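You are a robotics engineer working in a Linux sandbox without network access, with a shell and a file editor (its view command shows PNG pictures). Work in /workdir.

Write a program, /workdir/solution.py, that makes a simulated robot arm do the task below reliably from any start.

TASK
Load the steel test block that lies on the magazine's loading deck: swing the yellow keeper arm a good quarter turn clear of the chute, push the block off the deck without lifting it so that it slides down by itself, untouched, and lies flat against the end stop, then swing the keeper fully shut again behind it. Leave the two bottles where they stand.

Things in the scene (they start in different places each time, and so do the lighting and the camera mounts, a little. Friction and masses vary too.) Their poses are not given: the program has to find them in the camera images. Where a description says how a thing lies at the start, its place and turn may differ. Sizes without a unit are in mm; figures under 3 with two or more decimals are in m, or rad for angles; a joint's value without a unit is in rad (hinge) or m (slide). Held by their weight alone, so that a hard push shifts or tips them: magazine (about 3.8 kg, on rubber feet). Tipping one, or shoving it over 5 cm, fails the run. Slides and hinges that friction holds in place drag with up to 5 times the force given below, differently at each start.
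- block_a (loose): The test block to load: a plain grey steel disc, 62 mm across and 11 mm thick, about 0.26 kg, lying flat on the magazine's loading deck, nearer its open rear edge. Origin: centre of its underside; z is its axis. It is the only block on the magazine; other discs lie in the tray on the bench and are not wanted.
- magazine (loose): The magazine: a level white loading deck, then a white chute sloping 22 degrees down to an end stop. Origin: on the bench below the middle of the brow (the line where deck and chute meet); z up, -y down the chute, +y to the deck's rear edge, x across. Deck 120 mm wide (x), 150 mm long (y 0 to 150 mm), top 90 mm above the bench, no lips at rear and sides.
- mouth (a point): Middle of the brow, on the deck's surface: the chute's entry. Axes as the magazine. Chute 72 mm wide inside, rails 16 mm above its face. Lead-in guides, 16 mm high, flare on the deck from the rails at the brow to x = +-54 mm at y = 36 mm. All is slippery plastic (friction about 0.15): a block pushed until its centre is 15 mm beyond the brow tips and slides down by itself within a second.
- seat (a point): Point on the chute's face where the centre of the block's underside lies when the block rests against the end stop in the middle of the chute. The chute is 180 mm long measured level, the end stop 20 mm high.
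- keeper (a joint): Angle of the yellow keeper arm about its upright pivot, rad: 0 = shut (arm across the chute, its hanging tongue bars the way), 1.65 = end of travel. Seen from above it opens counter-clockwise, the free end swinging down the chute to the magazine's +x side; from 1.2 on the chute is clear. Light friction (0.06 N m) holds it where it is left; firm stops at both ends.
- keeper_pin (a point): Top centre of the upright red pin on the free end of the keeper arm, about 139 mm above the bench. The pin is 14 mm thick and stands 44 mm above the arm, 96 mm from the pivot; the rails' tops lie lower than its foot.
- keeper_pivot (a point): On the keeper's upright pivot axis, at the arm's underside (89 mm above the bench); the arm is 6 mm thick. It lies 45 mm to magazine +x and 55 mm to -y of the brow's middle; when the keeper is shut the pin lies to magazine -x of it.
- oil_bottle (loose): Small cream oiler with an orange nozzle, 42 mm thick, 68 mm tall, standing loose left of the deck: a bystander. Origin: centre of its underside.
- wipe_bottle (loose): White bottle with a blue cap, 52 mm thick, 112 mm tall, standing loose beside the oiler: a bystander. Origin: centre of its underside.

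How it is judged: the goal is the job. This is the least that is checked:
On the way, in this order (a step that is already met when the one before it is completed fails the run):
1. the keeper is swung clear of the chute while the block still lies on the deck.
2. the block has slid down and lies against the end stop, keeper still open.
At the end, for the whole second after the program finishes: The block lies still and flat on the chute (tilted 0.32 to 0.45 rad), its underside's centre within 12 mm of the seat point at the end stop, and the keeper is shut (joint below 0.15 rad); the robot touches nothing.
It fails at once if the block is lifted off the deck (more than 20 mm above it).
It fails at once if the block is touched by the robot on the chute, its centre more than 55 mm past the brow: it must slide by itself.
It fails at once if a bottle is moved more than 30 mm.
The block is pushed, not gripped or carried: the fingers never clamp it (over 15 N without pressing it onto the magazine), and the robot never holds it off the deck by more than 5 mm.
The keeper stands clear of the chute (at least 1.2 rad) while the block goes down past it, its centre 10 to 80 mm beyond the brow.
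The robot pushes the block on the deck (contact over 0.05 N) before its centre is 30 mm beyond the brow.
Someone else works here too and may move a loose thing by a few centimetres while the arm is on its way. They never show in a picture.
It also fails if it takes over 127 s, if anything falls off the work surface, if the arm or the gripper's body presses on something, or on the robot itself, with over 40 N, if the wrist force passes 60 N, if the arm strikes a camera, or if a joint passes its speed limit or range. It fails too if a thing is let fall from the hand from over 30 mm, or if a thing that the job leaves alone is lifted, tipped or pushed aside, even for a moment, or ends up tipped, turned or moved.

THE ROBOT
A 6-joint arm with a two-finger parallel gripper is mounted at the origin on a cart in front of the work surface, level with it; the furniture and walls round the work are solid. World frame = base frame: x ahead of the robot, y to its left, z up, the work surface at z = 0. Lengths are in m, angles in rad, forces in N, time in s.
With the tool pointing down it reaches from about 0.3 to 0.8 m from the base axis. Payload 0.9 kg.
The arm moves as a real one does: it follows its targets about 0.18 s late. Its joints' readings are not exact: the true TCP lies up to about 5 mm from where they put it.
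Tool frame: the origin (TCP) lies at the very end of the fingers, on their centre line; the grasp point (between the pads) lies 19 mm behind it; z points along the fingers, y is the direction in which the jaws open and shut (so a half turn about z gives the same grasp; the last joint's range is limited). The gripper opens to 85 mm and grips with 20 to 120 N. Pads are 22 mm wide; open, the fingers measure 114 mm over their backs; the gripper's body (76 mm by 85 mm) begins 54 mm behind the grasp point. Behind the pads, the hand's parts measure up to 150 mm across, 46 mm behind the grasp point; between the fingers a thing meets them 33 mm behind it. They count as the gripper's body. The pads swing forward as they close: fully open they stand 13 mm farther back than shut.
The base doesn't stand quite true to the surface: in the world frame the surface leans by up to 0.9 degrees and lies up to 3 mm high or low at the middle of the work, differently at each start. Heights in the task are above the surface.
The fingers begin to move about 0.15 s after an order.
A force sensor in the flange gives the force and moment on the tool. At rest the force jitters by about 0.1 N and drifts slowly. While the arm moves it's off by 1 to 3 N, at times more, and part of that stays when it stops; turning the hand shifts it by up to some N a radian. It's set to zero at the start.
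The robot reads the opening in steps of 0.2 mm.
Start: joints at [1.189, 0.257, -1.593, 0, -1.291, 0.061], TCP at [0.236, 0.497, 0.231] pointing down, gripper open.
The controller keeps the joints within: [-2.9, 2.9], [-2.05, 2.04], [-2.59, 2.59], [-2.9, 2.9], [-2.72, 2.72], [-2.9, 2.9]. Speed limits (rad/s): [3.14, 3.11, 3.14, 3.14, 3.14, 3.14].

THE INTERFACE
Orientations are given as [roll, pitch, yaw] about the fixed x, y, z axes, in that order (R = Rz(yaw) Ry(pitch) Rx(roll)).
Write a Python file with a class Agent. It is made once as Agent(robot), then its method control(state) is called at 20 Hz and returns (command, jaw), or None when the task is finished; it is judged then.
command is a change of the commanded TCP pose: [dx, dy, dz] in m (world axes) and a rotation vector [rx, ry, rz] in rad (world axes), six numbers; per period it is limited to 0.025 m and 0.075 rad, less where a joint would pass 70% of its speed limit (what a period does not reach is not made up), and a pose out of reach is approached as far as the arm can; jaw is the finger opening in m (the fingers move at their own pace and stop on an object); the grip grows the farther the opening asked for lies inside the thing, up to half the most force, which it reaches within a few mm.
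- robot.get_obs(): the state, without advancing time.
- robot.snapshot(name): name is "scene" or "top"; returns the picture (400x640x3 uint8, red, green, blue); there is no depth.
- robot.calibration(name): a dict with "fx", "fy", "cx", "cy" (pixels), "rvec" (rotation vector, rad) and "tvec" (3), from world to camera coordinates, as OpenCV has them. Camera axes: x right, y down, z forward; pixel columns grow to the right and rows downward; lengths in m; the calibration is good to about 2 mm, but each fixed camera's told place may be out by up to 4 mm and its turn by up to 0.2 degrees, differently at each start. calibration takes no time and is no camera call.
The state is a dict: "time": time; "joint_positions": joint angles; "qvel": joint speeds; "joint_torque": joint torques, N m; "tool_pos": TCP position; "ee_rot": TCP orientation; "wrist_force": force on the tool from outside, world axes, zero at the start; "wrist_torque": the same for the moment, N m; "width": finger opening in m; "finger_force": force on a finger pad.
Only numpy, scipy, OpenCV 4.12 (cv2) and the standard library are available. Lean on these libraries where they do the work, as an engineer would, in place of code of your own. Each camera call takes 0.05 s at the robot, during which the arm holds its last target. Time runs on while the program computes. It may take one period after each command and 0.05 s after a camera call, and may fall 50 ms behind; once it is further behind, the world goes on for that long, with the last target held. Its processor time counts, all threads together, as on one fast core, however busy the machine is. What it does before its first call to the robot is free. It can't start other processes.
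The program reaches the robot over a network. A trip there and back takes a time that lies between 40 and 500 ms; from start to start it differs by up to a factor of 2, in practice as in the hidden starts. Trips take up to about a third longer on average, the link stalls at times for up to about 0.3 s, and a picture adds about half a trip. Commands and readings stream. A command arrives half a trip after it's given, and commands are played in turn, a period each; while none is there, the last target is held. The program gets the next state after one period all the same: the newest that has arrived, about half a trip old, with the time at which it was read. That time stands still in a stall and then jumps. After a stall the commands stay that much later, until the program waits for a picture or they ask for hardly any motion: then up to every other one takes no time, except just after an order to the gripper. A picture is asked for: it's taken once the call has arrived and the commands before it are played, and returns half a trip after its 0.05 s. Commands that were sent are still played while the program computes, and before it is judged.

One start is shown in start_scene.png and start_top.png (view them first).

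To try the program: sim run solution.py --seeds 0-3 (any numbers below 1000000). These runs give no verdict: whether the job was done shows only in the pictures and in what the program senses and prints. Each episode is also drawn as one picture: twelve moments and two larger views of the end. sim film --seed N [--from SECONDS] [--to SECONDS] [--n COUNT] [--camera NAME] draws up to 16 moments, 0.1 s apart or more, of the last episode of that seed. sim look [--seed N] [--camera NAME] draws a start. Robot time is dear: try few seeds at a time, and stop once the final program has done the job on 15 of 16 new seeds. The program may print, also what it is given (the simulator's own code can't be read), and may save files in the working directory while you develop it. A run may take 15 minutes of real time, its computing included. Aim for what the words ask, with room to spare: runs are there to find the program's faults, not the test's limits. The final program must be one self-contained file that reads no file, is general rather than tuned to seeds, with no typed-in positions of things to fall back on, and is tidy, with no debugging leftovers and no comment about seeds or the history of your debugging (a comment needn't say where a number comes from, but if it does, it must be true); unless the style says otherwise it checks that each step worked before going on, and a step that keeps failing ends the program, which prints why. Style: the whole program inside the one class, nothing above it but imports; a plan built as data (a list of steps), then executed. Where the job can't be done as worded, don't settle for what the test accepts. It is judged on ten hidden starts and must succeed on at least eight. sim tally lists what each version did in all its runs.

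View /workdir/start_scene.png

View /workdir/start_top.png

```bash
cd /workdir; ls -la; sim --help; sim run --help; sim look --help; sim film --help; nproc; python3 -c "import cv2,scipy,numpy;print(cv2.__version__,scipy.__version__,numpy.__version__)"
```

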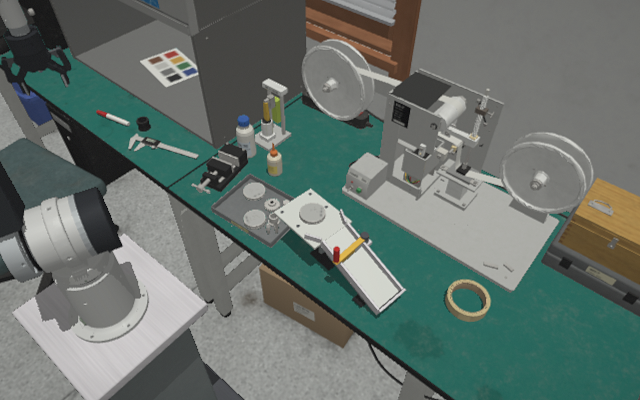

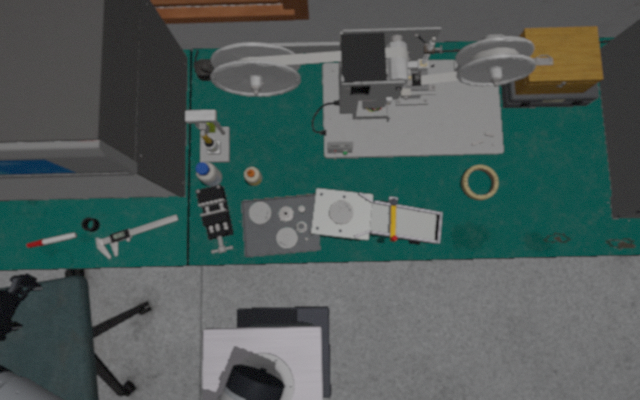

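```text
total 716
drwxr-xr-x  3 agent agent   4096 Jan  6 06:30 .
drwxr-xr-x 23 root  root    4096 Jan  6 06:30 ..
drwxr-xr-x  2 agent agent   4096 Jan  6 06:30 pics
-rw-r--r--  1 agent agent 358842 Jan  1  1970 start_scene.png
-rw-r--r--  1 agent agent 360357 Jan  1  1970 start_top.png
usage: sim [-h] {run,look,film,tally} ...

positional arguments:
  {run,look,film,tally}

options:
  -h, --help            show this help message and exit
usage: sim run [-h] [--seeds SEEDS] [--film] program

positional arguments:
  program

options:
  -h, --help     show this help message and exit
  --seeds SEEDS
  --film
usage: sim look [-h] [--seed SEED] [--camera CAMERA]

options:
  -h, --help       show this help message and exit
  --seed SEED
  --camera CAMERA
usage: sim film [-h] [--seed SEED] [--from START] [--to STOP] [--n N]
                [--camera CAMERA]

options:
  -h, --help       show this help message and exit
  --seed SEED
  --from START
  --to STOP
  --n N
  --camera CAMERA
4
4.12.0 1.16.1 2.3.5
```

```bash
cd /workdir; mkdir -p data; cat > grab.py <<'E'
import numpy as np, cv2, pickle, time, os
class Agent:
    def __init__(s, robot):
        s.r=robot
    def control(s, st):
        d={'st':st}
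        for n in ('scene','top'):
            d[n]=[s.r.snapshot(n) for _ in range(2)]
            d['c'+n]=s.r.calibration(n)
        k=len(os.listdir('data'))
        print(k, st, d['cscene'], d['ctop'], s.r.get_obs()['time'])
        pickle.dump(d,open('data/%02d.pkl'%k,'wb'))
        return None
E
time sim run grab.py --seeds 0-7; ls data pics; sim tally
```

```text
seed 0: ran (3.38 s)
  peaks (forces smoothed over 0.04 s; joint_speed as a share of its limit): {'wrist_N': 0.06, 'joint_speed': 0.0}
  printed:
    2 {'time': 0.0, 'joint_positions': array([ 1.18859888e+00,  2.57661571e-01, -1.59394589e+00,  6.93982108e-05,
           -1.29109478e+00,  6.05933344e-02]), 'qvel': array([ 0.00171228, -0.00094063, -0.00325573, -0.00175884, -0.00384858,
           -0.00015806]), 'joint_torque': array([-3.24092442e-02, -2.66807688e+01,  1.66506753e+01, -5.86903262e-01,
           -3.96159803e-02,  7.02535546e-03]), 'tool_pos': array([0.23552311, 0.49670176, 0.23074363]), 'ee_rot': array([3.14159202e+00, 1.11158469e-03, 1.12798635e+00]), 'wrist_force': array([0., 0., 0.]), 'wrist_torque': array([-8.82271168e-05, -1.24138372e-03,  7.50925922e-04]), 'finger_force': 0.0, 'width': 0.08544} {'fx': 485.91997962531616, 'fy': 485.91997962531616, 'cx': 316.7462391926619, 'cy': 196.14849698106855, 'rvec': array([ 2.20512228, -1.02389069,  0.36154541]), 'tvec': array([-0.45584042,  0.24441246,  1.10077461])} {'fx': 519.5347262042807, 'fy': 519.5347262042807, 'cx': 324.0468868871178, 'cy': 195.65917654887807, 'rvec': array([ 2.14767741, -2.13993003,  0.14767682]), 'tvec': array([-0.17551275,  0.50374335,  1.3543063 ])} 1.9167
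seed 1: ran (3.15 s)
  peaks (forces smoothed over 0.04 s; joint_speed as a share of its limit): {'wrist_N': 0.02, 'joint_speed': 0.0}
  printed:
    1 {'time': 0.0, 'joint_positions': array([ 1.18860769e+00,  2.57659781e-01, -1.59396870e+00,  6.82611779e-05,
           -1.29109769e+00,  6.06014452e-02]), 'qvel': array([-0.00065592,  0.00057355, -0.00318678, -0.00019335,  0.00326075,
            0.00307448]), 'joint_torque': array([-2.42519653e-01, -2.06393352e+01,  1.28778070e+01, -6.01492485e-01,
            4.81865154e-03,  1.63514797e-02]), 'tool_pos': array([0.23551503, 0.49669373, 0.23073453]), 'ee_rot': array([3.14158947e+00, 1.13540245e-03, 1.12798736e+00]), 'wrist_force': array([0., 0., 0.]), 'wrist_torque': array([0.01438834, 0.00959168, 0.00542169]), 'finger_force': 0.0, 'width': 0.08544} {'fx': 485.91997962531616, 'fy': 485.91997962531616, 'cx': 316.7462391926619, 'cy': 196.14849698106855, 'rvec': array([ 2.22159877, -1.00806829,  0.37580937]), 'tvec': array([-0.46570236,  0.26676877,  1.08352801])} {'fx': 519.5347262042807, 'fy': 519.5347262042807, 'cx': 324.0468868871178, 'cy': 195.65917654887807, 'rvec': array([ 2.14953798, -2.19037687,  0.12467597]), 'tvec': array([-0.18462681,  0.47627882,  1.36337789])} 1.7167
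seed 2: ran (3.08 s)
  peaks (forces smoothed over 0.04 s; joint_speed as a share of its limit): {'wrist_N': 0.03, 'joint_speed': 0.0}
  printed:
    0 {'time': 0.0, 'joint_positions': array([ 1.18860435e+00,  2.57665878e-01, -1.59396618e+00,  6.84074255e-05,
           -1.29109649e+00,  6.06040065e-02]), 'qvel': array([-0.00120863, -0.00146628,  0.00238937,  0.00126972,  0.00181752,
           -0.00269285]), 'joint_torque': array([ 1.94839417e-02, -2.68060086e+01,  1.27828452e+01, -5.83147590e-01,
           -4.40269296e-02, -1.26249725e-02]), 'tool_pos': array([0.23551711, 0.4966941 , 0.2307323 ]), 'ee_rot': array([3.14158946e+00, 1.13778267e-03, 1.12798142e+00]), 'wrist_force': array([0., 0., 0.]), 'wrist_torque': array([-0.00022088,  0.00209031,  0.00157629]), 'finger_force': 0.0, 'width': 0.08544} {'fx': 485.91997962531616, 'fy': 485.91997962531616, 'cx': 316.7462391926619, 'cy': 196.14849698106855, 'rvec': array([ 2.21975688, -0.99553678,  0.38442623]), 'tvec': array([-0.46946797,  0.23126894,  1.105108  ])} {'fx': 519.5347262042807, 'fy': 519.5347262042807, 'cx': 324.0468868871178, 'cy': 195.65917654887807, 'rvec': array([ 2.10870983, -2.17305182,  0.13605228]), 'tvec': array([-0.17150175,  0.49265138,  1.37860549])} 1.6417
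seed 3: ran (3.67 s)
  peaks (forces smoothed over 0.04 s; joint_speed as a share of its limit): {'wrist_N': 0.02, 'joint_speed': 0.0}
  printed:
    3 {'time': 0.0, 'joint_positions': array([ 1.18859370e+00,  2.57664918e-01, -1.59396905e+00,  6.50491493e-05,
           -1.29108924e+00,  6.06002436e-02]), 'qvel': array([-0.00156884,  0.00172601,  0.00030725,  0.00173933, -0.00030396,
           -0.0018333 ]), 'joint_torque': array([ 2.84500904e-01, -2.68007977e+01,  1.27834948e+01, -5.37444779e-01,
           -3.36209144e-02, -2.54980490e-03]), 'tool_pos': array([0.23552372, 0.4966922 , 0.23073169]), 'ee_rot': array([3.14158657e+00, 1.13226667e-03, 1.12797546e+00]), 'wrist_force': array([0., 0., 0.]), 'wrist_torque': array([-0.01132714,  0.00177414,  0.00863497]), 'finger_force': 0.0, 'width': 0.08544} {'fx': 485.91997962531616, 'fy': 485.91997962531616, 'cx': 316.7462391926619, 'cy': 196.14849698106855, 'rvec': array([ 2.23505801, -0.93721527,  0.40612856]), 'tvec': array([-0.46118194,  0.22920507,  1.09661631])} {'fx': 519.5347262042807, 'fy': 519.5347262042807, 'cx': 324.0468868871178, 'cy': 195.65917654887807, 'rvec': array([ 2.12973075, -2.15778208,  0.14248931]), 'tvec': array([-0.1782304 ,  0.48626062,  1.3694416 ])} 2.1917
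seed 4: ran (3.0 s)
  peaks (forces smoothed over 0.04 s; joint_speed as a share of its limit): {'wrist_N': 0.07, 'joint_speed': 0.0}
  printed:
    6 {'time': 0.0, 'joint_positions': array([ 1.18860620e+00,  2.57659796e-01, -1.59395080e+00,  7.21989932e-05,
           -1.29109701e+00,  6.05997235e-02]), 'qvel': array([-0.00044073,  0.00086793, -0.00120843, -0.0014874 , -0.00165804,
            0.00063077]), 'joint_torque': array([-1.69348270e-01, -2.06615321e+01,  1.67296796e+01, -5.89865420e-01,
           -2.71450395e-02, -9.60022493e-03]), 'tool_pos': array([0.23551766, 0.4967012 , 0.2307423 ]), 'ee_rot': array([-3.14159093e+00,  1.11710704e-03,  1.12798650e+00]), 'wrist_force': array([0., 0., 0.]), 'wrist_torque': array([ 0.00200935, -0.00375815,  0.01758629]), 'finger_force': 0.0, 'width': 0.08544} {'fx': 485.91997962531616, 'fy': 485.91997962531616, 'cx': 316.7462391926619, 'cy': 196.14849698106855, 'rvec': array([ 2.24733531, -1.01901483,  0.37725349]), 'tvec': array([-0.46865667,  0.24930878,  1.10364318])} {'fx': 519.5347262042807, 'fy': 519.5347262042807, 'cx': 324.0468868871178, 'cy': 195.65917654887807, 'rvec': array([ 2.12124812, -2.18764387,  0.15857587]), 'tvec': array([-0.18068741,  0.51623636,  1.3483259 ])} 1.575
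seed 5: ran (2.75 s)
  peaks (forces smoothed over 0.04 s; joint_speed as a share of its limit): {'wrist_N': 0.02, 'joint_speed': 0.0}
  printed:
    4 {'time': 0.0, 'joint_positions': array([ 1.18860338e+00,  2.57663396e-01, -1.59396779e+00,  6.40966146e-05,
           -1.29109147e+00,  6.05959095e-02]), 'qvel': array([ 0.00097547,  0.00369192, -0.00173488, -0.00323698,  0.00173668,
            0.00017038]), 'joint_torque': array([-5.24487300e-02, -2.68897043e+01,  1.27543988e+01, -5.74813939e-01,
           -6.68737167e-02,  8.14357456e-03]), 'tool_pos': array([0.23551914, 0.49669431, 0.23073313]), 'ee_rot': array([3.14158569e+00, 1.13166142e-03, 1.12798974e+00]), 'wrist_force': array([0., 0., 0.]), 'wrist_torque': array([-0.01692488, -0.00595267, -0.00144393]), 'finger_force': 0.0, 'width': 0.08544} {'fx': 485.91997962531616, 'fy': 485.91997962531616, 'cx': 316.7462391926619, 'cy': 196.14849698106855, 'rvec': array([ 2.17882859, -1.02334111,  0.38969613]), 'tvec': array([-0.45864792,  0.28729719,  1.07063555])} {'fx': 519.5347262042807, 'fy': 519.5347262042807, 'cx': 324.0468868871178, 'cy': 195.65917654887807, 'rvec': array([ 2.11756326, -2.15875511,  0.15062795]), 'tvec': array([-0.17998645,  0.49872437,  1.37465724])} 1.35
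seed 6: ran (2.95 s)
  peaks (forces smoothed over 0.04 s; joint_speed as a share of its limit): {'wrist_N': 0.02, 'joint_speed': 0.0}
  printed:
    5 {'time': 0.0, 'joint_positions': array([ 1.18860365e+00,  2.57656003e-01, -1.59396862e+00,  6.90544006e-05,
           -1.29110108e+00,  6.06033727e-02]), 'qvel': array([-0.00179312,  0.00291456, -0.00017744, -0.00179949, -0.00146246,
            0.00084957]), 'joint_torque': array([-2.35840654e-01, -2.64567803e+01,  1.28473088e+01, -5.79771374e-01,
           -3.80004672e-03,  7.85580990e-03]), 'tool_pos': array([0.2355165 , 0.49669206, 0.2307366 ]), 'ee_rot': array([3.14159026e+00, 1.13498852e-03, 1.12798118e+00]), 'wrist_force': array([0., 0., 0.]), 'wrist_torque': array([ 0.00209338, -0.0113264 ,  0.00780997]), 'finger_force': 0.0, 'width': 0.08544} {'fx': 485.91997962531616, 'fy': 485.91997962531616, 'cx': 316.7462391926619, 'cy': 196.14849698106855, 'rvec': array([ 2.21876902, -1.0332177 ,  0.3644969 ]), 'tvec': array([-0.45792096,  0.2818888 ,  1.09858418])} {'fx': 519.5347262042807, 'fy': 519.5347262042807, 'cx': 324.0468868871178, 'cy': 195.65917654887807, 'rvec': array([ 2.17759901, -2.12901847,  0.12777056]), 'tvec': array([-0.20559139,  0.47920886,  1.38853899])} 1.5333
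seed 7: ran (3.24 s)
  peaks (forces smoothed over 0.04 s; joint_speed as a share of its limit): {'wrist_N': 0.08, 'joint_speed': 0.0}
  printed:
    7 {'time': 0.0, 'joint_positions': array([ 1.18859599e+00,  2.57667857e-01, -1.59395029e+00,  6.13198576e-05,
           -1.29109151e+00,  6.05968376e-02]), 'qvel': array([-0.00125494,  0.00017113, -0.00042393, -0.00013972,  0.00348708,
           -0.00183965]), 'joint_torque': array([ 9.81448607e-02, -2.69020221e+01,  1.65968727e+01, -5.35783952e-01,
           -6.39628290e-02, -2.44267396e-02]), 'tool_pos': array([0.23552637, 0.4966992 , 0.23073858]), 'ee_rot': array([3.14158382e+00, 1.11852303e-03, 1.12798218e+00]), 'wrist_force': array([0., 0., 0.]), 'wrist_torque': array([ 0.01334731, -0.00465231, -0.01232362]), 'finger_force': 0.0, 'width': 0.08544} {'fx': 485.91997962531616, 'fy': 485.91997962531616, 'cx': 316.7462391926619, 'cy': 196.14849698106855, 'rvec': array([ 2.1667659 , -1.03150626,  0.404331  ]), 'tvec': array([-0.46855424,  0.27253023,  1.08166093])} {'fx': 519.5347262042807, 'fy': 519.5347262042807, 'cx': 324.0468868871178, 'cy': 195.65917654887807, 'rvec': array([ 2.14251366, -2.17666283,  0.15820988]), 'tvec': array([-0.20302292,  0.48386986,  1.34760898])} 1.8
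8 run
data:
00.pkl
01.pkl
02.pkl
03.pkl
04.pkl
05.pkl
06.pkl
07.pkl

pics:
version 1, grab.py: 8 runs, on seeds 0-7; peak wrist force 0 N, highest fall 0 mm, largest shift of a thing to be left alone 0 mm
The program as it stands hasn't run.

real	0m36.414s
user	0m0.057s
sys	0m0.025s
```

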